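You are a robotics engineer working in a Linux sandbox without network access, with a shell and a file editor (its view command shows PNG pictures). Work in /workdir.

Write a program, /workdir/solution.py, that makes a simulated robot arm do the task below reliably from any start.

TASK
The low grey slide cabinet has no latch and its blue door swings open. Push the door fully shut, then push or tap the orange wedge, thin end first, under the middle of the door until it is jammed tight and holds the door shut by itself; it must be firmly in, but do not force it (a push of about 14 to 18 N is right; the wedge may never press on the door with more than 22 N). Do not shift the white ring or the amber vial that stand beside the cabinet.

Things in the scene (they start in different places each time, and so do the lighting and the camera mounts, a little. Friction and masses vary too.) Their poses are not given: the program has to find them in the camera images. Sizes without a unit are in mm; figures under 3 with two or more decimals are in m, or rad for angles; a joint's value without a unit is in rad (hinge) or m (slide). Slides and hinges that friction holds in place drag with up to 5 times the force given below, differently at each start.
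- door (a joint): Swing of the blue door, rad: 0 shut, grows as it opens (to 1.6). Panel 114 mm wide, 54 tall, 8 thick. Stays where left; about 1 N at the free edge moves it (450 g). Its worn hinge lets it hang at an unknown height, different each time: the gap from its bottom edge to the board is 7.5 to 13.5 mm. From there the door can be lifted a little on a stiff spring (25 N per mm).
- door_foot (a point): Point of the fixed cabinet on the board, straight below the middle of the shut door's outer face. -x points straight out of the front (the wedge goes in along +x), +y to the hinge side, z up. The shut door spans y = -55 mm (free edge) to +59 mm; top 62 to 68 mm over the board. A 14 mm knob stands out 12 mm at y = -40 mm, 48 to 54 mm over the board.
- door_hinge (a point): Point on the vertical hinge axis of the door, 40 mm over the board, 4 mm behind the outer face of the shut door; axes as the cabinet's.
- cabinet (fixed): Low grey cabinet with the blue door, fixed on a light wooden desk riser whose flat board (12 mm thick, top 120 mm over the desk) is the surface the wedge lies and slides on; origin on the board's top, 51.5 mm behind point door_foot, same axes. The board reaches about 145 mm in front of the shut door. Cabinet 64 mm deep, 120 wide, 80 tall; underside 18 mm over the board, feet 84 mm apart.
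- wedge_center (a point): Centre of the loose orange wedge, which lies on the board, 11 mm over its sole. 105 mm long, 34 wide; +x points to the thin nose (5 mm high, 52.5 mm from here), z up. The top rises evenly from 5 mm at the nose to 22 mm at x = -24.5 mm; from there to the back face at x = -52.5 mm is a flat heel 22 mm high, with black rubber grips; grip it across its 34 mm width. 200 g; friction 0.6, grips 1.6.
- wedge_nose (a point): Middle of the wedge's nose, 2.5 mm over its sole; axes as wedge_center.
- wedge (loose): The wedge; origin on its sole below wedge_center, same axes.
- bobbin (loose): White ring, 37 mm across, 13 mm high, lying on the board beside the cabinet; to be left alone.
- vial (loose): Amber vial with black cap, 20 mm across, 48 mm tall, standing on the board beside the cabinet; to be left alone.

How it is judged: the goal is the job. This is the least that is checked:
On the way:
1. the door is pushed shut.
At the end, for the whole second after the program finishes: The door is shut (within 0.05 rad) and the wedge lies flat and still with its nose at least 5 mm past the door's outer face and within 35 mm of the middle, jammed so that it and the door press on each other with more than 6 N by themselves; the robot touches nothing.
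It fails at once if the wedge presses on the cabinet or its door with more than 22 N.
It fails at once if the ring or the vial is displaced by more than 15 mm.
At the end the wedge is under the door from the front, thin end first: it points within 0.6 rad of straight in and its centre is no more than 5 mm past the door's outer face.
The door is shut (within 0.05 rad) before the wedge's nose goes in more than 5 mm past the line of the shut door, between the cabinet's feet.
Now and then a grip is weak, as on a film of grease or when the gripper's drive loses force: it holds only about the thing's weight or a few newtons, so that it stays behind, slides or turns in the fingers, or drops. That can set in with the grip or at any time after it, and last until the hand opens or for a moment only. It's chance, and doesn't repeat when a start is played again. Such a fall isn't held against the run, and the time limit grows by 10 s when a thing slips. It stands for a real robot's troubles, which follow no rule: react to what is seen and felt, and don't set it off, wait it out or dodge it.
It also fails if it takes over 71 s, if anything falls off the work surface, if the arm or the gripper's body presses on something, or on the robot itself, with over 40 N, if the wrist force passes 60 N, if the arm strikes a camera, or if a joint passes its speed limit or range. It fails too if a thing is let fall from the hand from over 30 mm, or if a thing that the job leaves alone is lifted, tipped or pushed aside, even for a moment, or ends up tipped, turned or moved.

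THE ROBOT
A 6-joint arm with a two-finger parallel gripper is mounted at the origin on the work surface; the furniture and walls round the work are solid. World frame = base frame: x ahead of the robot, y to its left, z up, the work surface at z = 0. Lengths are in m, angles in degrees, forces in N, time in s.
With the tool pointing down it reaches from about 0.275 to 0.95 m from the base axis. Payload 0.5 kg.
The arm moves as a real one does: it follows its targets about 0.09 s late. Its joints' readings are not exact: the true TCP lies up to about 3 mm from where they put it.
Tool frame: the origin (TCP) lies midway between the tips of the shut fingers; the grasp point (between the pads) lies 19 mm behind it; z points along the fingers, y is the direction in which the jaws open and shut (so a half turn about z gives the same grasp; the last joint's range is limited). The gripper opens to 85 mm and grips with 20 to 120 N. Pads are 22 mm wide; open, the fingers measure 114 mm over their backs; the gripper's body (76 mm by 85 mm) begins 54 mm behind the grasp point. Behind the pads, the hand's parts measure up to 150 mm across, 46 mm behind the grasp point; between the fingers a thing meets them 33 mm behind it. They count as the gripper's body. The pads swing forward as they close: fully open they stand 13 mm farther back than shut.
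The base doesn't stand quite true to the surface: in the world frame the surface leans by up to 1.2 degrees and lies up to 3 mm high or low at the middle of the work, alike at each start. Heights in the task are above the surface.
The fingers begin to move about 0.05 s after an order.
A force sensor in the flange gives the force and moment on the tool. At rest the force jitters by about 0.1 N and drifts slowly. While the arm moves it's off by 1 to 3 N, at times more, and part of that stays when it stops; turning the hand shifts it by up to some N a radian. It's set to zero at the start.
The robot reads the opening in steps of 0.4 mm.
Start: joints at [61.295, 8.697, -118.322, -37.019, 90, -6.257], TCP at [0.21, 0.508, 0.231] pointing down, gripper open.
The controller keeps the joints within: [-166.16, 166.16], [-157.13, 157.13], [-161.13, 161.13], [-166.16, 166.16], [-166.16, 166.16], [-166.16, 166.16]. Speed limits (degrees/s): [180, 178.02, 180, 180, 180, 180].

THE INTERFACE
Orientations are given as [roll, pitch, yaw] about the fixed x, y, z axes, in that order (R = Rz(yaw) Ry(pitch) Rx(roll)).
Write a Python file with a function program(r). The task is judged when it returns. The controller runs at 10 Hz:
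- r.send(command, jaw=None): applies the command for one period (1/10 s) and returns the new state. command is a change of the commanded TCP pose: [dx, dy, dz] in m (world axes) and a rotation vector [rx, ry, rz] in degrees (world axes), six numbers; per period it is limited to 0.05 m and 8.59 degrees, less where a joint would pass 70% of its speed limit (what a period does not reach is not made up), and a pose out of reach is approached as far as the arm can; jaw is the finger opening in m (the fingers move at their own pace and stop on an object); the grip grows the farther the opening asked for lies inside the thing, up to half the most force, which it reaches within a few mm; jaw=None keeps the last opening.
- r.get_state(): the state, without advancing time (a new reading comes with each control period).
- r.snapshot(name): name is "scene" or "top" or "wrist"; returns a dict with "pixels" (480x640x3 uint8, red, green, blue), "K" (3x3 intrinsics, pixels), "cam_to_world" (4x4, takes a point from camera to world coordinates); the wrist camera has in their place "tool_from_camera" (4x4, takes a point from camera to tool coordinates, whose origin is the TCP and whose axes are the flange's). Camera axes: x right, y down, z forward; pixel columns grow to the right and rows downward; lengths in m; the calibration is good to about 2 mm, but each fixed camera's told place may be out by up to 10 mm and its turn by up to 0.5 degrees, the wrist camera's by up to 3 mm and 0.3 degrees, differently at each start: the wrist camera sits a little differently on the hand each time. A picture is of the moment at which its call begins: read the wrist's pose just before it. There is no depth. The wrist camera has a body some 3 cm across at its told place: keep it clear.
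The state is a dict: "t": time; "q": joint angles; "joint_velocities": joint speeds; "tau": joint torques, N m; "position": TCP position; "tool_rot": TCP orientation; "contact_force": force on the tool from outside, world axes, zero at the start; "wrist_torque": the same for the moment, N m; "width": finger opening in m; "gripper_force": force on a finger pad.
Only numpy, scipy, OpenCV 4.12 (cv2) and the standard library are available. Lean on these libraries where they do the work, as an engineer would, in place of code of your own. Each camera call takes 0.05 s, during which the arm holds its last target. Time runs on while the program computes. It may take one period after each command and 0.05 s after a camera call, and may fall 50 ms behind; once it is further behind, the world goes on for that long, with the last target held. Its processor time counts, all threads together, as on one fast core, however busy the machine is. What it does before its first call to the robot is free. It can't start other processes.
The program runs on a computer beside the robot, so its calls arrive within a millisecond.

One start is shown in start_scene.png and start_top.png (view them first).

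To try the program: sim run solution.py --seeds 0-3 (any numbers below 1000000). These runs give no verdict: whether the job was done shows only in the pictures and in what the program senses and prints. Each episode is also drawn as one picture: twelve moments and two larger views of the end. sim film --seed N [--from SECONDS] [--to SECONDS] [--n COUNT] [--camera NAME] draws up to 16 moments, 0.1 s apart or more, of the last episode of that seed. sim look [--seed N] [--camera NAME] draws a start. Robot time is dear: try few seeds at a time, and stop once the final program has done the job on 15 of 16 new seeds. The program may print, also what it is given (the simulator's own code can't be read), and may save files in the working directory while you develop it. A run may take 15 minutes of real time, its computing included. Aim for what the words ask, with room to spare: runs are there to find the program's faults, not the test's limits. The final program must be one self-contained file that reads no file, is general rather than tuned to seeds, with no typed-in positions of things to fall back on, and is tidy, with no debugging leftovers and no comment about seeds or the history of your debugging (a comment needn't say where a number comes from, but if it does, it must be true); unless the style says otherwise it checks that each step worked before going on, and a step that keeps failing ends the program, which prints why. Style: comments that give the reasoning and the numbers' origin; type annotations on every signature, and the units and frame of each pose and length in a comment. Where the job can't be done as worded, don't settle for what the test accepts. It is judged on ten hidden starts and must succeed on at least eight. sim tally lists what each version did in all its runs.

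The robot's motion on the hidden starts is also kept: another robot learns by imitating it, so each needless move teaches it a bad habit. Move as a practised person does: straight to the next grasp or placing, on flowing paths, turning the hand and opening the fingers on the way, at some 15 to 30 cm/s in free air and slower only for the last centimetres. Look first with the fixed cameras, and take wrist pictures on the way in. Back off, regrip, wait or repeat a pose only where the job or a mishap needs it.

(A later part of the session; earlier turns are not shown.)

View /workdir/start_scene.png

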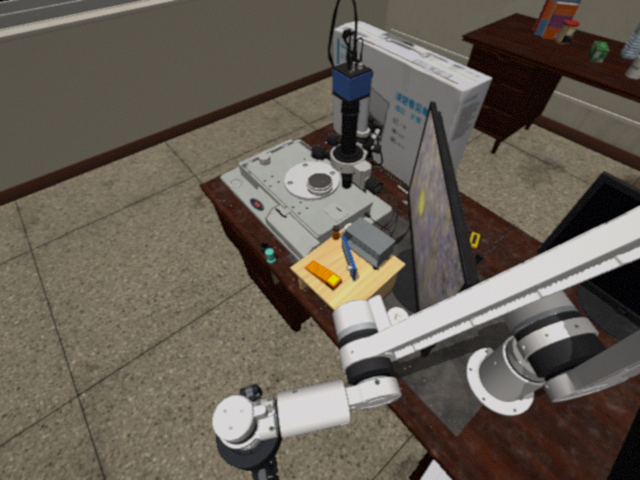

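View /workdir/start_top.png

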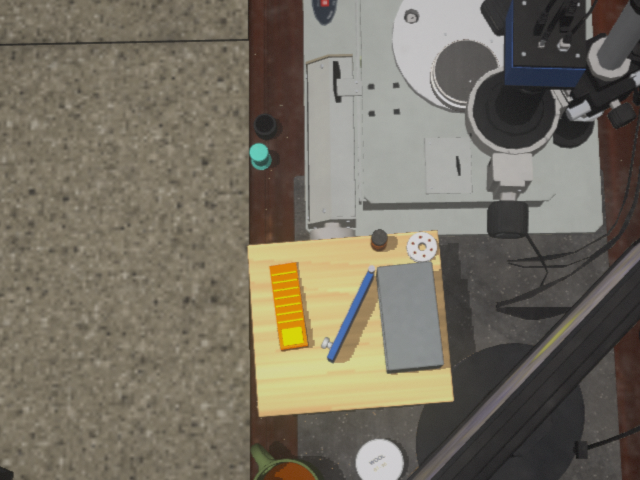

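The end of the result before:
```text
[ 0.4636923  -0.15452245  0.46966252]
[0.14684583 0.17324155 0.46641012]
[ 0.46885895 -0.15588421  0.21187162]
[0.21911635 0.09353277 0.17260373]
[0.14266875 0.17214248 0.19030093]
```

```bash
cd /workdir; cat >> g.py <<'E'
print()
def pr(c,P):
    T=np.linalg.inv(c['cam_to_world']);p=T[:3,:3]@P+T[:3,3];q=np.array(c['K'])@p;return (1.5*q[:2]/q[2]).round()
for z in [.23,.3,.4,.45,.5,.55,.6]: print(z,pr(sc,np.array([.21,.508,z])), bp(sc,np.array([555,600])/1.5,z).round(3),bp(sc,np.array([525,490])/1.5,z).round(3))
for z in [0,.1,.2,.3]: print(z,pr(sc,np.array([0,0,z])))
E
python3 g.py | tail -11; sim look --seed 0 --camera foo
```

```text
0.23 [395. 706.] [0.161 0.322 0.23 ] [0.274 0.251 0.23 ]
0.3 [379. 699.] [0.154 0.337 0.3  ] [0.253 0.275 0.3  ]
0.4 [350. 686.] [0.143 0.36  0.4  ] [0.223 0.309 0.4  ]
0.45 [330. 677.] [0.138 0.371 0.45 ] [0.208 0.326 0.45 ]
0.5 [303. 665.] [0.132 0.382 0.5  ] [0.193 0.343 0.5  ]
0.55 [269. 650.] [0.127 0.393 0.55 ] [0.178 0.36  0.55 ]
0.6 [221. 629.] [0.122 0.404 0.6  ] [0.163 0.378 0.6  ]
0 [753. 560.]
0.1 [779. 538.]
0.2 [812. 511.]
0.3 [854. 476.]
refused: cameras: scene, top, wrist
```

```bash
cd /workdir; cat > ex1.py <<'E'
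import numpy as np, pickle, os
from scipy.spatial.transform import Rotation as Ro
def program(r):
    log=[];shots=[]
    s=r.get_state()
    cmd=[s['position'].copy(),Ro.from_euler('xyz',s['tool_rot'],degrees=True)]
    def go(p,yaw,T,jaw=None):
        p0,R0=cmd; R1=Ro.from_euler('xyz',[180,0,yaw],degrees=True); rv=(R1*R0.inv()).as_rotvec(degrees=True)
        n=int(T*10);prev=0
        for i in range(1,n+1):
            u=i/n;u=u*u*(3-2*u)
            s=r.send([*((np.array(p)-p0)*(u-prev)),*(rv*(u-prev))],jaw);prev=u;log.append(s)
        for i in range(4): log.append(r.send([0]*6))
        cmd[:]=[np.array(p),R1]
        s=r.get_state();print(s['t'],s['position'].round(4),s['tool_rot'].round(2),s['q'].round(1),s['contact_force'].round(2),s['width'])
        shots.append({'s':s,**{n:r.snapshot(n) for n in['wrist','scene','top']}})
    go([.35,.35,.34],30,1.5)
    go([.47,.17,.32],0,1.5,.055)
    go([.47,.17,.25],0,1)
    go([.47,.17,.19],0,1)
    go([.48,.17,.19],-90,1.5,0)
    pickle.dump((log,shots),open('d/ex1.pkl','wb'))
E
sim run ex1.py --seeds 0; python3 -c "
import pickle,cv2,numpy as np
log,sh=pickle.load(open('d/ex1.pkl','rb'))
cv2.imwrite('m.png',np.vstack([np.hstack([s[n]['pixels'][:,:,::-1] for n in ['wrist','scene','top']]) for s in sh[1:]]))"
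```

View /workdir/m.png

```text
seed 0: ran (10.55 s)
  peaks (forces smoothed over 0.04 s; joint_speed as a share of its limit): {'wrist_N': 0.7, 'joint_speed': 0.46}
  printed:
    1.9 [0.3501 0.3503 0.3404] [ 1.7999e+02 -8.0000e-02  2.9990e+01] [  38.1   -6.2 -116.2  -20.1   90.     8.1] [ 2.97 -0.92 -0.54] 0.08554
    3.95 [0.4701 0.1703 0.3209] [ 1.7999e+02 -1.3000e-01 -1.0000e-02] [  13.    -4.5 -117.7  -23.3   90.    13.1] [ 3.71 -3.66 -0.33] 0.054964
    5.5 [0.4703 0.1704 0.2506] [ 1.7999e+02 -1.0000e-01 -1.0000e-02] [  13.     0.7 -123.9  -34.7   90.    13.1] [ 3.62 -4.1   0.03] 0.054964
    7.05 [0.4703 0.1704 0.1905] [ 1.7998e+02 -9.0000e-02 -1.0000e-02] [  13.     6.9 -128.   -45.1   90.    13.1] [ 3.92 -3.86  0.26] 0.054964
    9.1 [0.4798 0.1707 0.1904] [ 1.7999e+02 -1.0000e-01 -8.9120e+01] [  12.9    8.  -126.7  -44.7   89.9  102. ] [-0.64 -9.97 -0.21] 0.0
seed 0 drawn, picture: /workdir/pics/film_3_0.png
1 run
```

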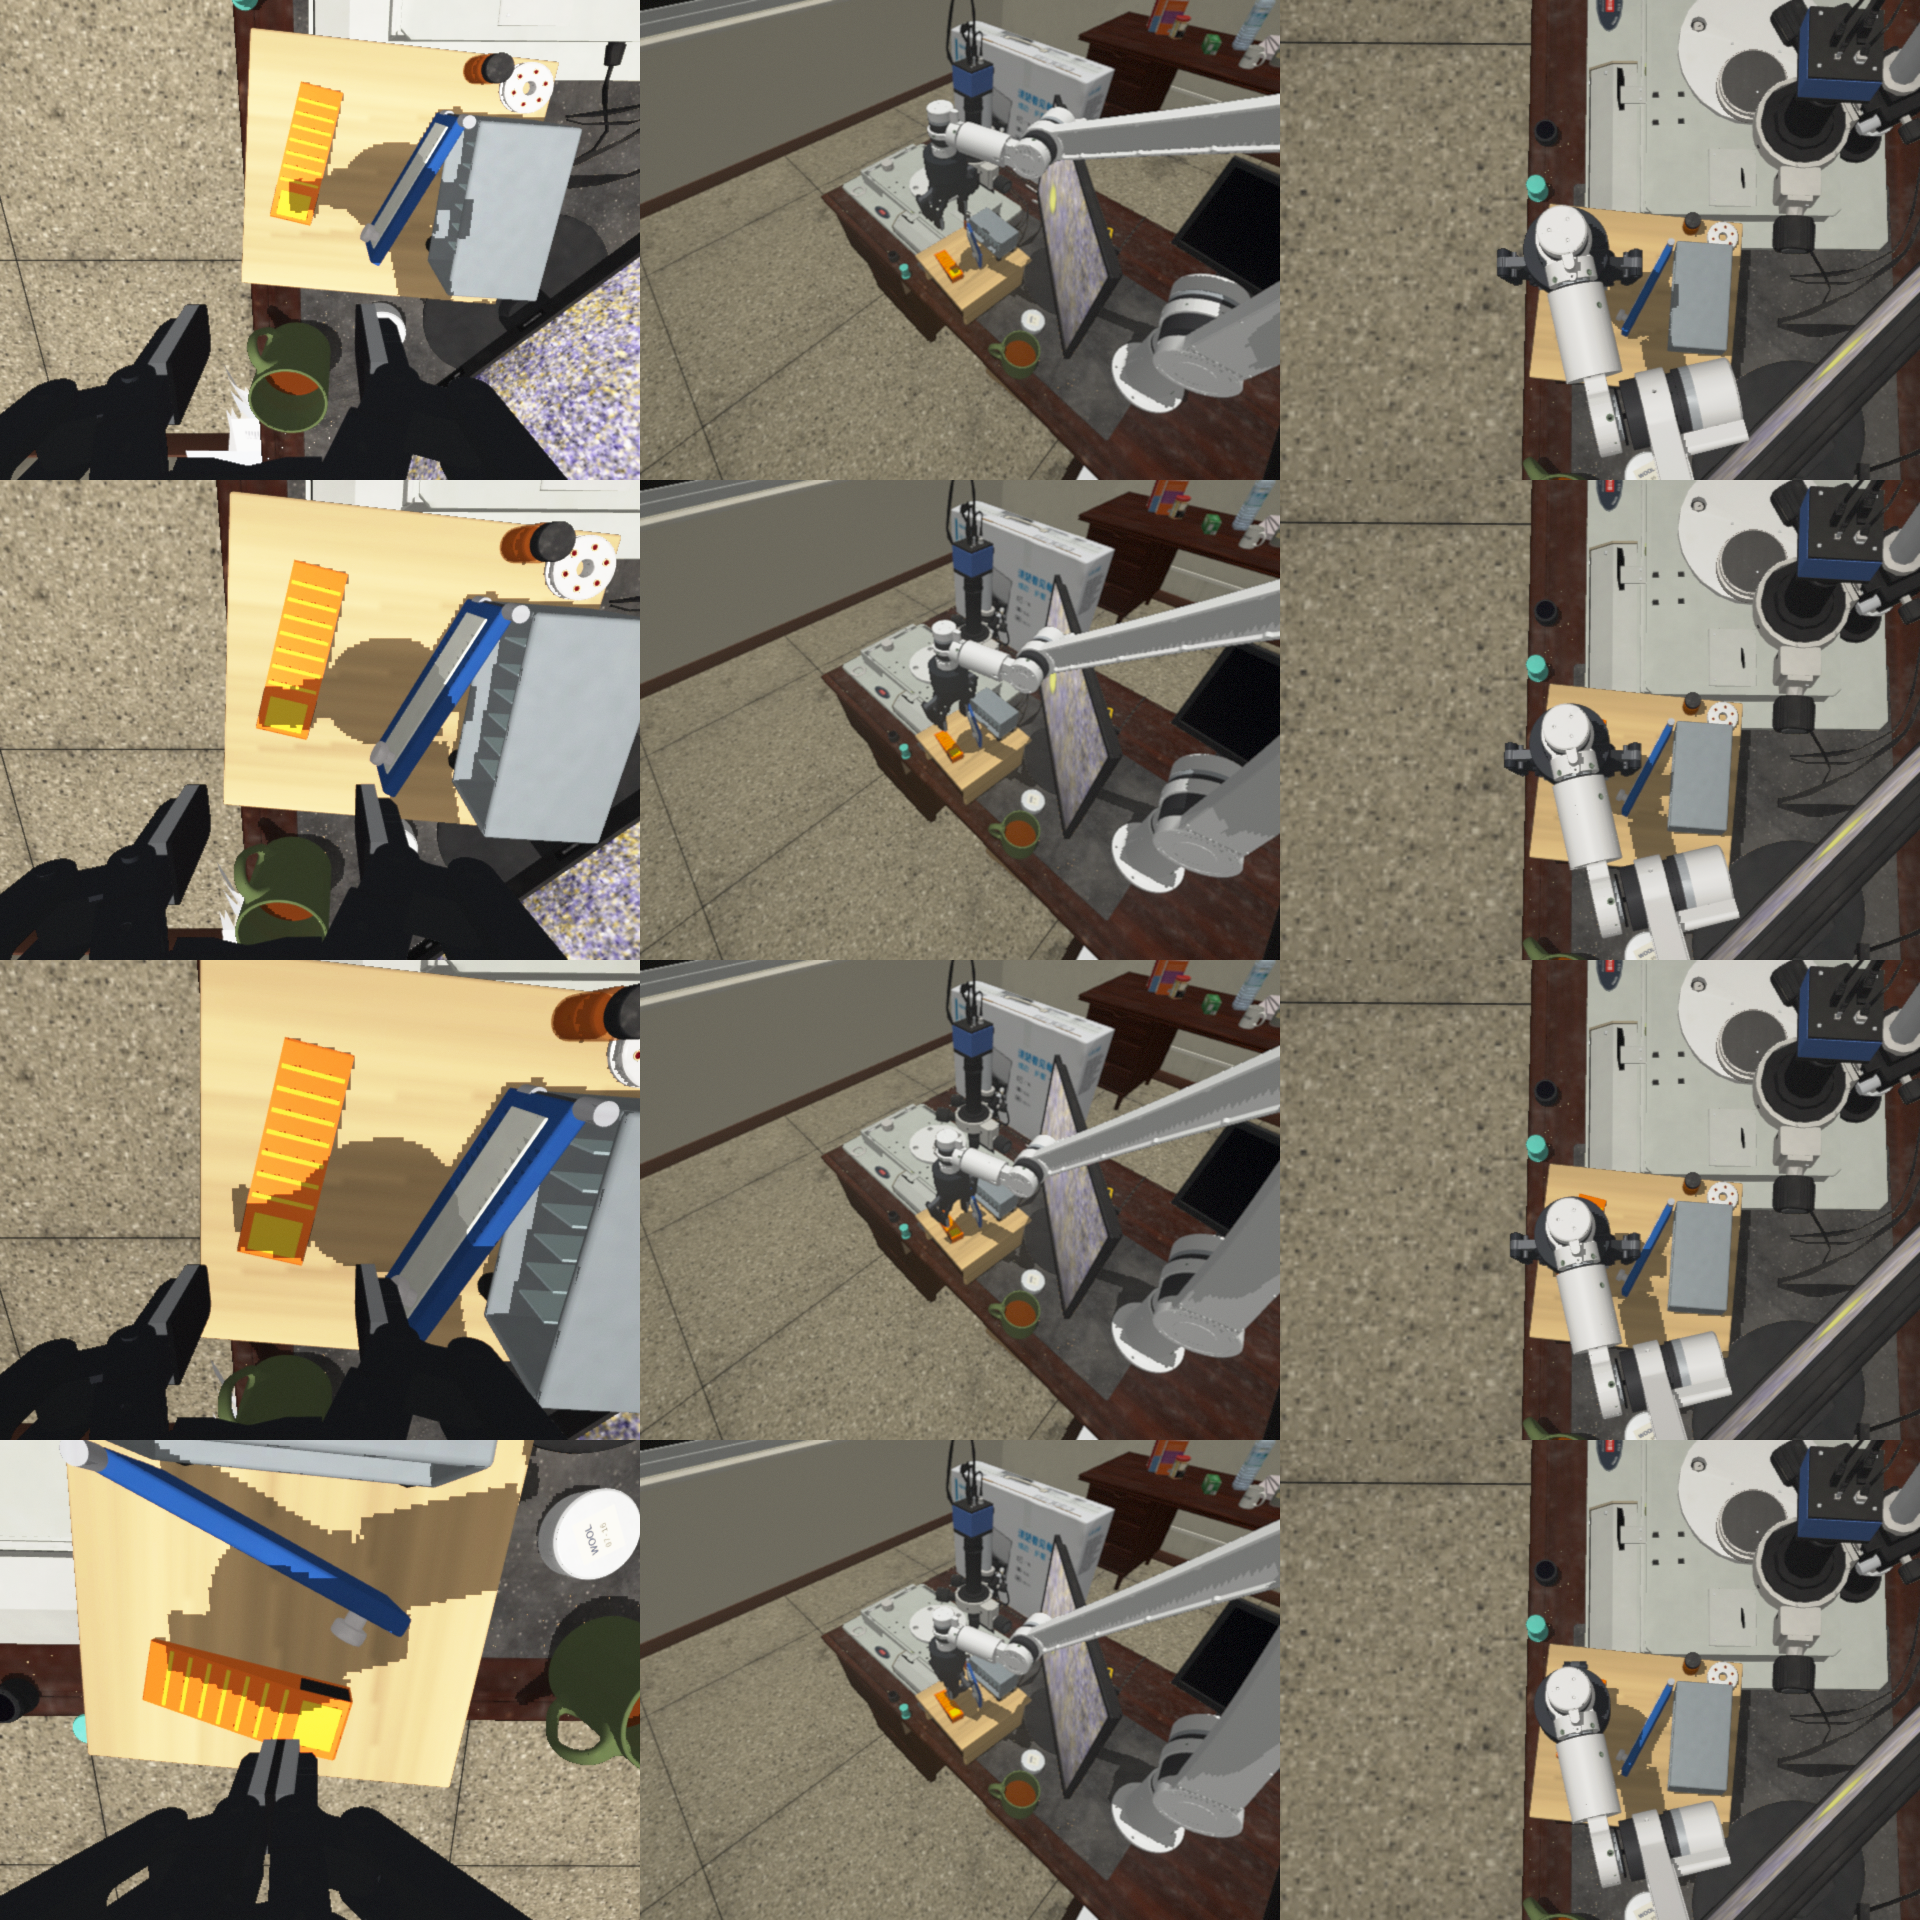

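```bash
cd /workdir; cat > kin.py <<'E'
import pickle,numpy as np,cv2
from scipy.optimize import least_squares
log,sh=pickle.load(open('d/ex1.pkl','rb'))
Q=np.radians([s['q'] for s in log]);P=np.array([s['position'] for s in log])
def fk(q,p):
    d1,L2,L3,d4,d5,d6,a0=p
    a2=-q[:,1]+0; 
    t2=q[:,1]; t3=q[:,1]-q[:,2]; t4=t3+q[:,3]
    r=a0+L2*np.sin(t2)+L3*np.sin(t3)+d5*np.sin(t4)+d6*np.cos(t4)*np.sin(q[:,4])
    z=d1+L2*np.cos(t2)+L3*np.cos(t3)+d5*np.cos(t4)-d6*np.sin(t4)*np.sin(q[:,4])
    c,s=np.cos(q[:,0]),np.sin(q[:,0])
    return np.c_[r*c-d4*s,r*s+d4*c,z]
f=least_squares(lambda p:(fk(Q,[*p,0])-P).ravel(),[.15,.5,.5,.06,.16,.22]);print(f.x,np.abs(f.fun).max())
for s in log: print(round(s['t'],2),s['position'].round(4),s['contact_force'].round(2),s['wrist_torque'].round(2),s['width'])
s=sh[3]
a=cv2.resize(s['top']['pixels'][240:480,240:560,::-1],None,fx=3,fy=3,interpolation=cv2.INTER_CUBIC)
b=cv2.resize(s['scene']['pixels'][140:380,240:560,::-1],None,fx=3,fy=3,interpolation=cv2.INTER_CUBIC)
m=np.hstack([a,b]);m=(255*(m/255)**.7).astype(np.uint8);cv2.imwrite('m.png',m)
E
python3 kin.py
```

View /workdir/m.png

View /workdir/pics/film_3_0.png

```text
[0.25957999 0.43674    0.40965    0.05982955 0.1536     0.21334999] 0.00020571463413054936
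0.1 [0.2098 0.5079 0.2306] [-0.3  -0.06  0.08] [ 0.01  0.02 -0.  ] 0.08554
0.2 [0.2119 0.5062 0.2319] [-1.56  1.27 -1.01] [0.03 0.04 0.01] 0.08554
0.3 [0.2179 0.5004 0.2372] [-1.    0.77  0.22] [0.02 0.03 0.02] 0.08554
0.4 [0.2263 0.4907 0.2442] [-1.13  0.52  0.44] [ 0.    0.   -0.02] 0.08554
0.5 [0.2369 0.4785 0.2526] [0.12 0.34 0.18] [-0.   -0.01 -0.  ] 0.08554
0.6 [0.249  0.4649 0.2622] [-0.61 -0.13 -0.24] [ 0.01 -0.02 -0.  ] 0.08554
0.7 [0.2621 0.4501 0.2725] [-0.46 -0.04 -0.16] [ 0.   -0.03  0.  ] 0.08554
0.8 [0.2755 0.4342 0.2826] [ 0.35  0.33 -0.82] [-0.   -0.06 -0.01] 0.08554
0.9 [0.2883 0.4172 0.2914] [ 0.64 -1.18 -0.75] [-0.02 -0.05 -0.01] 0.08554
1.0 [0.3013 0.4014 0.301 ] [ 1.91 -0.34 -1.36] [-0.03 -0.06 -0.  ] 0.08554
1.1 [0.3141 0.3872 0.3112] [ 2.16 -0.77 -0.62] [-0.03 -0.07 -0.02] 0.08554
1.2 [0.3256 0.3744 0.3203] [ 3.43  0.12 -0.77] [-0.04 -0.09 -0.  ] 0.08554
1.3 [0.3353 0.3637 0.3279] [ 1.22 -1.51 -0.5 ] [-0.05 -0.08 -0.02] 0.08554
1.4 [0.3432 0.3562 0.3345] [ 2.77  0.02 -0.65] [-0.06 -0.11 -0.02] 0.08554
1.5 [0.3482 0.3518 0.3387] [ 2.86 -0.8  -0.16] [-0.05 -0.12 -0.02] 0.08554
1.6 [0.3499 0.3503 0.34  ] [ 2.6 -0.8 -0.5] [-0.08 -0.1  -0.01] 0.08554
1.7 [0.3499 0.3502 0.3401] [ 2.83 -1.27 -0.62] [-0.06 -0.1  -0.01] 0.08554
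1.8 [0.35   0.3503 0.3402] [ 2.8  -1.12 -0.56] [-0.04 -0.08 -0.02] 0.08554
1.9 [0.3501 0.3503 0.3404] [ 2.97 -0.92 -0.54] [-0.05 -0.09 -0.02] 0.08554
2.15 [0.3505 0.3501 0.3406] [ 2.32 -0.57 -1.12] [-0.03 -0.07 -0.02] 0.07971600000000001
2.25 [0.3529 0.3476 0.341 ] [ 2.31 -0.86  0.08] [-0.03 -0.06 -0.01] 0.066248
2.35 [0.3584 0.341  0.3419] [ 2.78 -1.08 -0.09] [-0.03 -0.1  -0.03] 0.055328
2.45 [0.3652 0.3301 0.3403] [ 2.4  -0.17 -0.33] [-0.04 -0.07 -0.02] 0.054964
2.55 [0.3736 0.3163 0.3379] [ 2.66 -1.52 -0.3 ] [-0.05 -0.09 -0.03] 0.054964
2.65 [0.3839 0.3009 0.3362] [ 3.42 -1.68 -0.04] [-0.06 -0.09 -0.03] 0.054964
2.75 [0.3951 0.2841 0.3345] [ 3.78 -0.69 -1.35] [-0.07 -0.09 -0.02] 0.054964
2.85 [0.4068 0.2663 0.333 ] [ 3.71 -3.37  0.63] [-0.08 -0.11 -0.04] 0.054964
2.95 [0.4185 0.2482 0.3326] [ 4.07 -2.32  0.54] [-0.09 -0.11 -0.03] 0.054964
3.05 [0.4299 0.2307 0.332 ] [ 3.53 -4.07  1.21] [-0.09 -0.14 -0.04] 0.054964
3.15 [0.4403 0.214  0.3295] [ 4.24 -2.74 -0.62] [-0.11 -0.11 -0.03] 0.054964
3.25 [0.4491 0.199  0.3262] [ 4.08 -3.72  0.55] [-0.13 -0.14 -0.04] 0.054964
3.35 [0.4565 0.1864 0.3232] [ 3.35 -4.97  0.17] [-0.14 -0.13 -0.04] 0.054964
3.45 [0.4634 0.1774 0.3218] [ 3.56 -3.69  0.78] [-0.14 -0.14 -0.05] 0.054964
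3.55 [0.468  0.1721 0.321 ] [ 4.29 -4.4  -0.65] [-0.15 -0.13 -0.05] 0.054964
3.65 [0.4697 0.1703 0.3206] [ 3.75 -3.87 -0.45] [-0.14 -0.15 -0.04] 0.054964
3.75 [0.4699 0.1703 0.3207] [ 3.87 -3.63 -0.71] [-0.12 -0.13 -0.05] 0.054964
3.85 [0.47   0.1703 0.3208] [ 3.64 -3.77 -0.23] [-0.13 -0.12 -0.04] 0.054964
3.95 [0.4701 0.1703 0.3209] [ 3.71 -3.66 -0.33] [-0.13 -0.12 -0.06] 0.054964
4.2 [0.4706 0.1705 0.3206] [ 3.78 -3.72  0.21] [-0.12 -0.11 -0.04] 0.054964
4.3 [0.4723 0.1708 0.3205] [ 4.1  -3.94  0.65] [-0.14 -0.14 -0.05] 0.054964
4.4 [0.4728 0.171  0.3156] [ 3.23 -3.51  0.93] [-0.15 -0.14 -0.05] 0.054964
4.5 [0.4716 0.1707 0.3055] [ 4.2  -3.94 -0.04] [-0.14 -0.12 -0.05] 0.054964
4.6 [0.4708 0.1705 0.2946] [ 4.58 -3.37  0.28] [-0.13 -0.13 -0.06] 0.054964
4.7 [0.4705 0.1705 0.2838] [ 3.66 -4.55  0.73] [-0.11 -0.13 -0.05] 0.054964
4.8 [0.4703 0.1704 0.2734] [ 3.76 -4.13 -0.37] [-0.12 -0.13 -0.04] 0.054964
4.9 [0.4702 0.1704 0.264 ] [ 4.45 -4.26  0.3 ] [-0.14 -0.13 -0.06] 0.054964
5.0 [0.4701 0.1703 0.2566] [ 4.3  -4.25  0.12] [-0.12 -0.12 -0.06] 0.054964
5.1 [0.47   0.1703 0.2519] [ 3.36 -3.88 -0.6 ] [-0.13 -0.12 -0.05] 0.054964
5.2 [0.4701 0.1704 0.2504] [ 3.49 -4.22 -0.1 ] [-0.14 -0.12 -0.05] 0.054964
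5.3 [0.4703 0.1704 0.2505] [ 3.98 -3.84  0.16] [-0.12 -0.12 -0.05] 0.054964
5.4 [0.4703 0.1704 0.2505] [ 3.71 -3.82  0.14] [-0.13 -0.14 -0.04] 0.054964
5.5 [0.4703 0.1704 0.2506] [ 3.62 -4.1   0.03] [-0.13 -0.13 -0.04] 0.054964
5.75 [0.4705 0.1704 0.2506] [ 4.05 -4.13  0.46] [-0.12 -0.15 -0.06] 0.054964
5.85 [0.4708 0.1705 0.2494] [ 4.15 -3.98  0.54] [-0.12 -0.15 -0.05] 0.054964
5.95 [0.4707 0.1705 0.2442] [ 5.02 -4.    0.98] [-0.14 -0.14 -0.04] 0.054964
6.05 [0.4704 0.1704 0.2365] [ 3.94 -3.95  0.71] [-0.13 -0.13 -0.05] 0.054964
6.15 [0.4702 0.1704 0.2277] [ 3.99 -3.66  0.87] [-0.13 -0.14 -0.05] 0.054964
6.25 [0.4702 0.1704 0.2187] [ 3.24 -4.05  0.58] [-0.13 -0.13 -0.05] 0.054964
6.35 [0.4701 0.1703 0.2098] [ 3.73 -4.07  1.01] [-0.13 -0.15 -0.04] 0.054964
6.45 [0.4701 0.1703 0.2019] [ 3.83 -3.52 -0.01] [-0.12 -0.14 -0.05] 0.054964
6.55 [0.47   0.1703 0.1956] [ 3.18 -4.53 -0.1 ] [-0.13 -0.12 -0.06] 0.054964
6.65 [0.47   0.1703 0.1916] [ 4.3  -4.   -0.27] [-0.12 -0.14 -0.05] 0.054964
6.75 [0.4701 0.1704 0.1904] [ 4.22 -3.51  0.41] [-0.14 -0.14 -0.04] 0.054964
6.85 [0.4703 0.1704 0.1905] [ 4.11 -3.76  0.3 ] [-0.13 -0.13 -0.05] 0.054964
6.95 [0.4703 0.1704 0.1905] [ 3.7  -3.54  0.36] [-0.13 -0.12 -0.05] 0.054964
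7.05 [0.4703 0.1704 0.1905] [ 3.92 -3.86  0.26] [-0.13 -0.13 -0.04] 0.054964
7.3 [0.4703 0.1704 0.1905] [ 3.97 -4.02 -0.08] [-0.14 -0.14 -0.05] 0.04914
7.4 [0.4703 0.1704 0.1905] [ 4.01 -4.04  0.87] [-0.15 -0.14 -0.05] 0.034216
7.5 [0.4703 0.1704 0.1905] [ 4.08 -4.21  0.65] [-0.13 -0.14 -0.04] 0.019292
7.6 [0.4702 0.1704 0.1904] [ 4.18 -4.66 -0.21] [-0.18 -0.16 -0.06] 0.004368
7.7 [0.4702 0.1704 0.1897] [ 3.86 -4.87 -0.43] [-0.16 -0.14 -0.04] 0.0
7.8 [0.4701 0.1703 0.1888] [ 4.19 -5.46  0.27] [-0.21 -0.12 -0.06] 0.0
7.9 [0.4709 0.1704 0.1887] [ 3.64 -5.66  0.9 ] [-0.22 -0.14 -0.09] 0.0
8.0 [0.472  0.1706 0.1889] [ 2.34 -7.73  0.2 ] [-0.25 -0.1  -0.07] 0.0
8.1 [0.4731 0.1709 0.189 ] [ 3.   -7.91  0.66] [-0.28 -0.1  -0.08] 0.0
8.2 [0.4741 0.1711 0.1891] [ 1.32 -8.27  0.44] [-0.28 -0.07 -0.09] 0.0
8.3 [0.4749 0.1713 0.1891] [ 2.36 -9.62 -0.09] [-0.32 -0.05 -0.08] 0.0
8.4 [0.4757 0.1714 0.1891] [ 0.94 -9.99  0.81] [-0.32 -0.02 -0.1 ] 0.0
8.5 [0.4763 0.1716 0.1891] [ 0.65 -9.24 -0.1 ] [-0.31 -0.01 -0.08] 0.0
8.6 [0.4769 0.1715 0.1891] [  0.44 -10.63  -0.47] [-0.34 -0.01 -0.1 ] 0.0
8.7 [0.4773 0.1714 0.1891] [ -0.14 -10.36   0.17] [-0.33  0.02 -0.09] 0.0
8.8 [0.4776 0.1713 0.1892] [ 0.03 -9.96 -0.28] [-0.34  0.02 -0.09] 0.0
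8.9 [0.4786 0.1711 0.1898] [ -0.44 -10.18  -0.41] [-0.34  0.02 -0.09] 0.0
9.0 [0.4794 0.1708 0.1903] [ -0.45 -10.33   0.06] [-0.35  0.02 -0.09] 0.0
9.1 [0.4798 0.1707 0.1904] [-0.64 -9.97 -0.21] [-0.35  0.02 -0.1 ] 0.0
```

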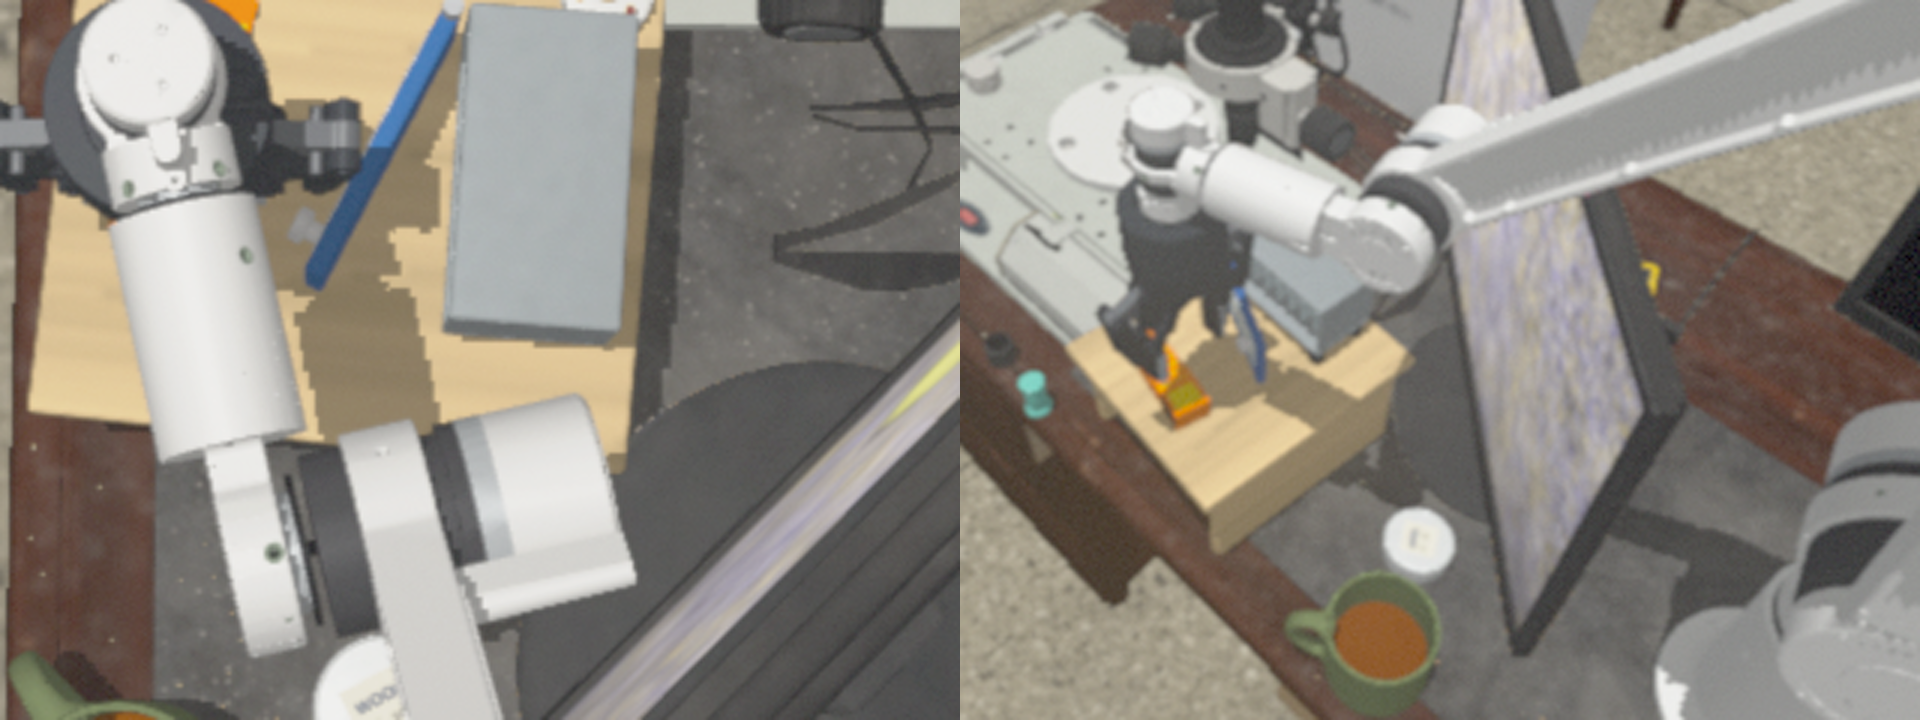

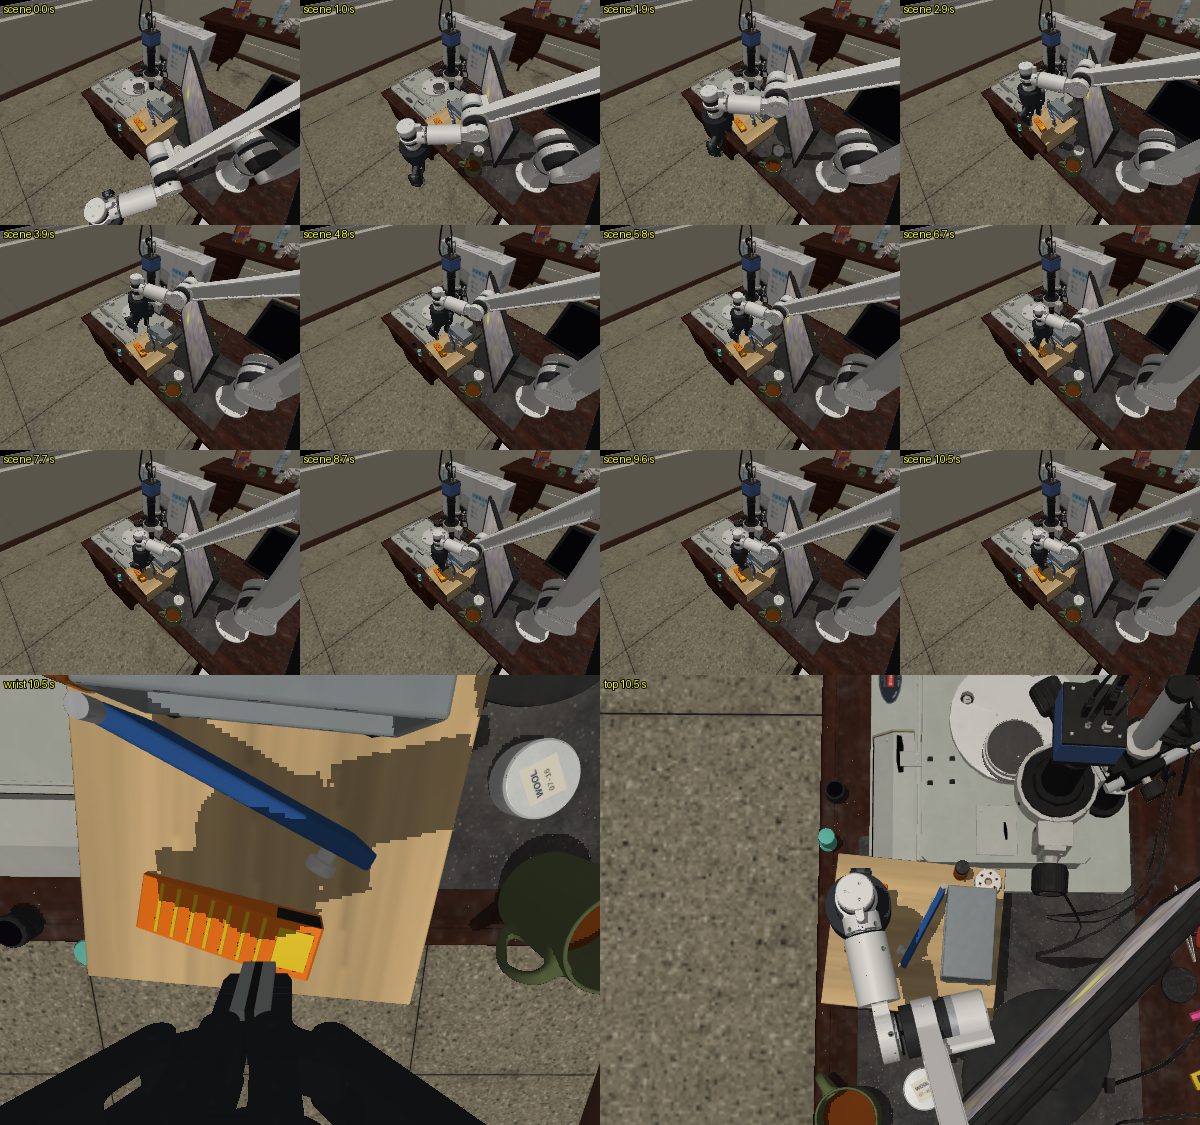

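```bash
cd /workdir; cat > mon.py <<'E'
import pickle,numpy as np,cv2
from scipy.spatial.transform import Rotation as Ro
log,sh=pickle.load(open('d/ex1.pkl','rb'))
def cam(s,n):
    c=s[n]
    if n!='wrist': return np.array(c['K']),np.array(c['cam_to_world'])
    T=np.eye(4);T[:3,:3]=Ro.from_euler('xyz',s['s']['tool_rot'],degrees=True).as_matrix();T[:3,3]=s['s']['position']
    return np.array(c['K']),T@c['tool_from_camera']
def ray(c,uv): return c[1][:3,3],c[1][:3,:3]@np.linalg.solve(c[0],[*uv,1])
def bp(c,uv,z):
    o,d=ray(c,uv);return o+d*(z-o[2])/d[2]
if __name__=='__main__':
    w=cam(sh[1],'wrist');sc=cam(sh[3],'scene');tp=cam(sh[3],'top')
    print('bottom edge: scene far, scene near | wrist | top')
    for z in [.05,.08,.1,.12,.15]:
        print(z,*[ (lambda p:(p[:2].round(3),round(p[0]*.72+p[1]*.69,3)))(bp(c,uv,z)) for c,uv in [(sc,(399,187)),(sc,(424,358)),(w,(640,235)),(w,(540,305)),(tp,(415,480)),(tp,(640,250))]])
    print('top')
    for z in [.3,.35,.38,.4,.42,.45]:
        print(z,*[ (lambda p:(p[:2].round(3),round(p[0]*.72+p[1]*.69,3)))(bp(c,uv,z)) for c,uv in [(sc,(415,98)),(sc,(470,276)),(tp,(443,480)),(tp,(640,283))]])
    print(sh[3]['s']['q'])
    q1=np.radians(13)
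    for uv in [(635,580),(580,397),(490,622),(345,435),(250,655)]:
        p=bp(tp,(240+uv[0]/3,240+uv[1]/3),.42);print(p.round(3),'r',round(p[0]*np.cos(q1)+p[1]*np.sin(q1),3),'lat',round(-p[0]*np.sin(q1)+p[1]*np.cos(q1),3))
    cv2.imwrite('m.png',np.hstack([sh[0]['wrist']['pixels'],sh[1]['wrist']['pixels']])[:,:,::-1])
E
python3 mon.py
```

View /workdir/m.png

```text
bottom edge: scene far, scene near | wrist | top
0.05 (array([ 0.566, -0.318]), np.float64(0.188)) (array([0.151, 0.123]), np.float64(0.193)) (array([ 0.406, -0.178]), np.float64(0.169)) (array([ 0.323, -0.086]), np.float64(0.173)) (array([0.276, 0.034]), np.float64(0.222)) (array([ 0.562, -0.254]), np.float64(0.229))
0.08 (array([ 0.548, -0.288]), np.float64(0.196)) (array([0.149, 0.136]), np.float64(0.201)) (array([ 0.416, -0.154]), np.float64(0.193)) (array([ 0.339, -0.069]), np.float64(0.197)) (array([0.277, 0.036]), np.float64(0.224)) (array([ 0.556, -0.246]), np.float64(0.231))
0.1 (array([ 0.536, -0.268]), np.float64(0.201)) (array([0.147, 0.145]), np.float64(0.206)) (array([ 0.423, -0.138]), np.float64(0.209)) (array([ 0.35 , -0.058]), np.float64(0.213)) (array([0.277, 0.037]), np.float64(0.225)) (array([ 0.552, -0.241]), np.float64(0.232))
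0.12 (array([ 0.523, -0.248]), np.float64(0.206)) (array([0.146, 0.153]), np.float64(0.211)) (array([ 0.43 , -0.122]), np.float64(0.225)) (array([ 0.362, -0.046]), np.float64(0.228)) (array([0.277, 0.038]), np.float64(0.226)) (array([ 0.548, -0.235]), np.float64(0.232))
0.15 (array([ 0.505, -0.218]), np.float64(0.214)) (array([0.144, 0.166]), np.float64(0.218)) (array([ 0.441, -0.099]), np.float64(0.25)) (array([ 0.378, -0.029]), np.float64(0.252)) (array([0.277, 0.04 ]), np.float64(0.227)) (array([ 0.543, -0.227]), np.float64(0.234))
top
0.3 (array([ 0.645, -0.449]), np.float64(0.154)) (array([0.162, 0.042]), np.float64(0.146)) (array([0.278, 0.022]), np.float64(0.215)) (array([ 0.479, -0.186]), np.float64(0.216))
0.35 (array([ 0.592, -0.362]), np.float64(0.177)) (array([0.156, 0.082]), np.float64(0.169)) (array([0.279, 0.026]), np.float64(0.219)) (array([ 0.471, -0.173]), np.float64(0.22))
0.38 (array([ 0.56 , -0.309]), np.float64(0.19)) (array([0.152, 0.105]), np.float64(0.182)) (array([0.279, 0.028]), np.float64(0.221)) (array([ 0.466, -0.165]), np.float64(0.222))
0.4 (array([ 0.539, -0.274]), np.float64(0.199)) (array([0.15 , 0.121]), np.float64(0.192)) (array([0.279, 0.03 ]), np.float64(0.222)) (array([ 0.463, -0.16 ]), np.float64(0.223))
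0.42 (array([ 0.518, -0.24 ]), np.float64(0.207)) (array([0.147, 0.137]), np.float64(0.201)) (array([0.279, 0.032]), np.float64(0.223)) (array([ 0.459, -0.154]), np.float64(0.224))
0.45 (array([ 0.486, -0.187]), np.float64(0.221)) (array([0.144, 0.161]), np.float64(0.215)) (array([0.28 , 0.035]), np.float64(0.225)) (array([ 0.455, -0.147]), np.float64(0.226))
[  13.04650921    6.94544509 -128.01830896  -45.05102261   89.96378222
   13.05647716]
[0.321 0.023 0.42 ] r 0.318 lat -0.049
[0.376 0.039 0.42 ] r 0.376 lat -0.046
[0.308 0.067 0.42 ] r 0.316 lat -0.004
[0.365 0.111 0.42 ] r 0.38 lat 0.026
[0.299 0.14  0.42 ] r 0.322 lat 0.069
```

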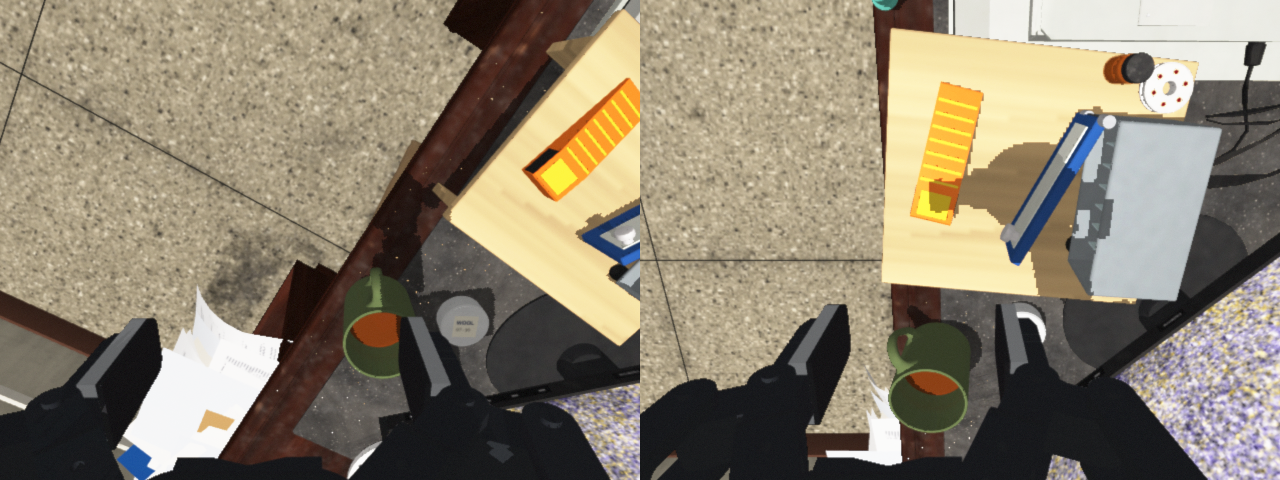

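```bash
cd /workdir; cat > ex2.py <<'E'
import numpy as np, pickle, os
from scipy.spatial.transform import Rotation as Ro
def program(r):
    log=[];shots=[]
    s=r.get_state()
    cmd=[s['position'].copy(),Ro.from_euler('xyz',s['tool_rot'],degrees=True)]
    def go(p,yaw,T,jaw=None,pitch=0):
        p0,R0=cmd; R1=Ro.from_euler('xyz',[180,pitch,yaw],degrees=True); rv=(R1*R0.inv()).as_rotvec(degrees=True)
        n=int(T*10);prev=0
        for i in range(1,n+1):
            u=i/n;u=u*u*(3-2*u)
            s=r.send([*((np.array(p)-p0)*(u-prev)),*(rv*(u-prev))],jaw);prev=u;log.append(s)
        for i in range(4): log.append(r.send([0]*6))
        cmd[:]=[np.array(p),R1]
        s=r.get_state();print(s['t'],s['position'].round(4),s['tool_rot'].round(2),s['q'].round(1),s['contact_force'].round(2),s['width'])
        shots.append({'s':s,**{n:r.snapshot(n) for n in['wrist','scene','top']}})
    go([.36,.30,.45],30,2,pitch=30)
    go([.40,.12,.47],30,1.5,pitch=30)
    go([.42,.12,.36],40,1.5,pitch=35)
    go([.48,.21,.25],0,1.5,0)
    go([.48,.22,.155],0,1.5,0)
    pickle.dump((log,shots),open('d/ex2.pkl','wb'))
    hist=[]
    for i in range(120):
        s=r.send([-.001,0,0,0,0,0]);hist.append(s['tau'][:3])
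        d=s['tau'][:3]-np.median(hist[-10:],0)
        if i%4==0 or abs(d).max()>1: print(s['position'].round(4),s['tau'].round(2),s['contact_force'].round(1))
        if i>12 and abs(d).max()>3: break
    shots.append({'s':s,**{n:r.snapshot(n) for n in['wrist','scene','top']}})
    pickle.dump((log,shots),open('d/ex2.pkl','wb'))
E
sim run ex2.py --seeds 0; python3 -c "
import pickle,cv2,numpy as np
log,sh=pickle.load(open('d/ex2.pkl','rb'))
im=lambda i,n:sh[i][n]['pixels'][:,:,::-1]
m=np.vstack([np.hstack([im(i,'wrist') for i in range(3)]),np.hstack([im(4,'scene'),im(-1,'scene'),im(-1,'top')])])
cv2.imwrite('m.png',(255*(m/255)**.7).astype(np.uint8))"
```

View /workdir/m.png

```text
seed 0: ran (21.2 s)
  peaks (forces smoothed over 0.04 s; joint_speed as a share of its limit): {'wrist_N': 0.77, 'joint_speed': 0.32}
  printed:
    2.4 [0.3597 0.3005 0.4506] [-180.     29.91   30.04] [ 32.1   3.7 -84.   32.2  91.    1.8] [ 1.57 -1.35 -3.03] 0.08554
    4.45 [0.4001 0.1204 0.4706] [-180.     29.93   30.01] [ 12.8  -3.2 -88.4  33.6  81.5 -15. ] [ 2.09 -1.33 -2.67] 0.08554
    6.5 [0.4203 0.1205 0.3607] [179.98  34.89  40.  ] [ 14.9   2.1 -99.   21.2  76.  -21. ] [ 1.54 -1.37 -2.58] 0.08554
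    8.55 [0.4802 0.2103 0.2507] [ 1.7998e+02 -1.2000e-01 -0.0000e+00] [  17.1    3.8 -120.6  -34.5   89.9   17.1] [ 3.46 -4.21  0.23] 0.0
    10.6 [0.4803 0.2205 0.1557] [ 1.8e+02 -1.1e-01 -0.0e+00] [  18.2   14.3 -125.7  -50.1   90.    18.2] [ 4.42 -3.96  0.74] 0.0
    [0.4801 0.2205 0.1556] [  5.98 -10.66   4.09  -2.98   0.11   0.3 ] [ 4.  -4.1  0.1]
    [0.479  0.2204 0.1547] [  5.13 -16.24   4.55  -2.95   0.12   0.29] [ 4.5 -4.1  0. ]
    [0.4776 0.2204 0.1537] [  5.11 -23.31   4.67  -2.91   0.08   0.28] [ 4.8 -3.8  0.1]
    [0.4765 0.2203 0.1533] [  5.11 -24.93   4.69  -2.93   0.09   0.26] [ 3.9 -3.9 -0.5]
    [0.4757 0.2204 0.1542] [  5.18 -23.06   4.55  -2.86   0.08   0.3 ] [ 4.1 -4.  -0.1]
    [0.472  0.2205 0.1556] [ 5.120e+00 -2.281e+01  4.610e+00 -2.900e+00 -2.000e-02  2.800e-01] [ 4.4 -3.7  0.4]
    [0.468  0.2205 0.1557] [  5.14 -22.71   4.53  -2.88  -0.07   0.33] [ 4.2 -3.9 -0.6]
    [0.464  0.2205 0.1557] [  5.13 -22.53   4.57  -2.95  -0.18   0.29] [ 4.  -3.8  0.2]
    [0.46   0.2205 0.1557] [  5.18 -22.36   4.51  -2.92  -0.24   0.33] [ 4.3 -3.8  0.1]
    [0.456  0.2205 0.1557] [  5.16 -22.16   4.52  -2.9   -0.37   0.31] [ 4.4 -4.  -0. ]
    [0.452  0.2205 0.1557] [  5.15 -22.09   4.48  -2.96  -0.37   0.32] [ 4.2 -3.9 -0.4]
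    [0.4481 0.2205 0.1557] [  5.13 -21.88   4.51  -2.92  -0.37   0.33] [ 4.  -3.4 -0.1]
    [0.444  0.2205 0.1557] [  5.14 -21.68   4.42  -2.91  -0.29   0.3 ] [ 4.3 -4.1 -0.1]
    [0.4401 0.2205 0.1557] [  5.17 -21.51   4.47  -2.93  -0.3    0.33] [ 4.3 -4.1 -0.1]
    [0.4361 0.2205 0.1557] [  5.2  -21.37   4.42  -2.87  -0.32   0.31] [ 4.5 -3.7  0.2]
    [0.432  0.2205 0.1557] [  5.13 -21.27   4.37  -2.88  -0.28   0.32] [ 5.2 -4.4 -0.3]
    [0.4281 0.2205 0.1557] [  5.15 -21.02   4.38  -2.92  -0.29   0.34] [ 4.2 -4.  -0.1]
    [0.424  0.2205 0.1557] [  5.15 -20.89   4.39  -2.91  -0.32   0.27] [ 4.2 -4.  -0.3]
    [0.42   0.2205 0.1557] [  5.17 -20.79   4.37  -2.93  -0.32   0.33] [ 4.5 -3.7  0.2]
    [0.4161 0.2205 0.1557] [  5.16 -20.53   4.35  -2.9   -0.29   0.33] [ 3.8 -3.8 -0. ]
    [0.412  0.2205 0.1557] [  5.19 -20.32   4.31  -2.93  -0.33   0.35] [ 4.2 -4.  -0.9]
    [0.408  0.2205 0.1557] [  5.17 -20.17   4.32  -2.83  -0.25   0.31] [ 4.7 -3.9  0.3]
    [0.404  0.2205 0.1557] [  5.14 -20.03   4.31  -2.9   -0.31   0.27] [ 4.1 -4.2  0.2]
    [0.4    0.2205 0.1557] [  5.16 -19.86   4.3   -2.9   -0.3    0.34] [ 4.4 -3.8 -0.1]
    [0.396  0.2205 0.1557] [  5.17 -19.69   4.33  -2.94  -0.31   0.36] [ 4.2 -3.6  0.1]
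    [0.3926 0.2207 0.1561] [  5.03 -20.08   2.61  -2.89  -0.33   0.35] [ 4.5 -3.5  0.3]
    [0.3922 0.221  0.1565] [  5.   -20.63   0.91  -2.86  -0.38   0.29] [ 4.2 -3.9 -0. ]
seed 0 drawn, picture: /workdir/pics/film_4_0.png
1 run
```

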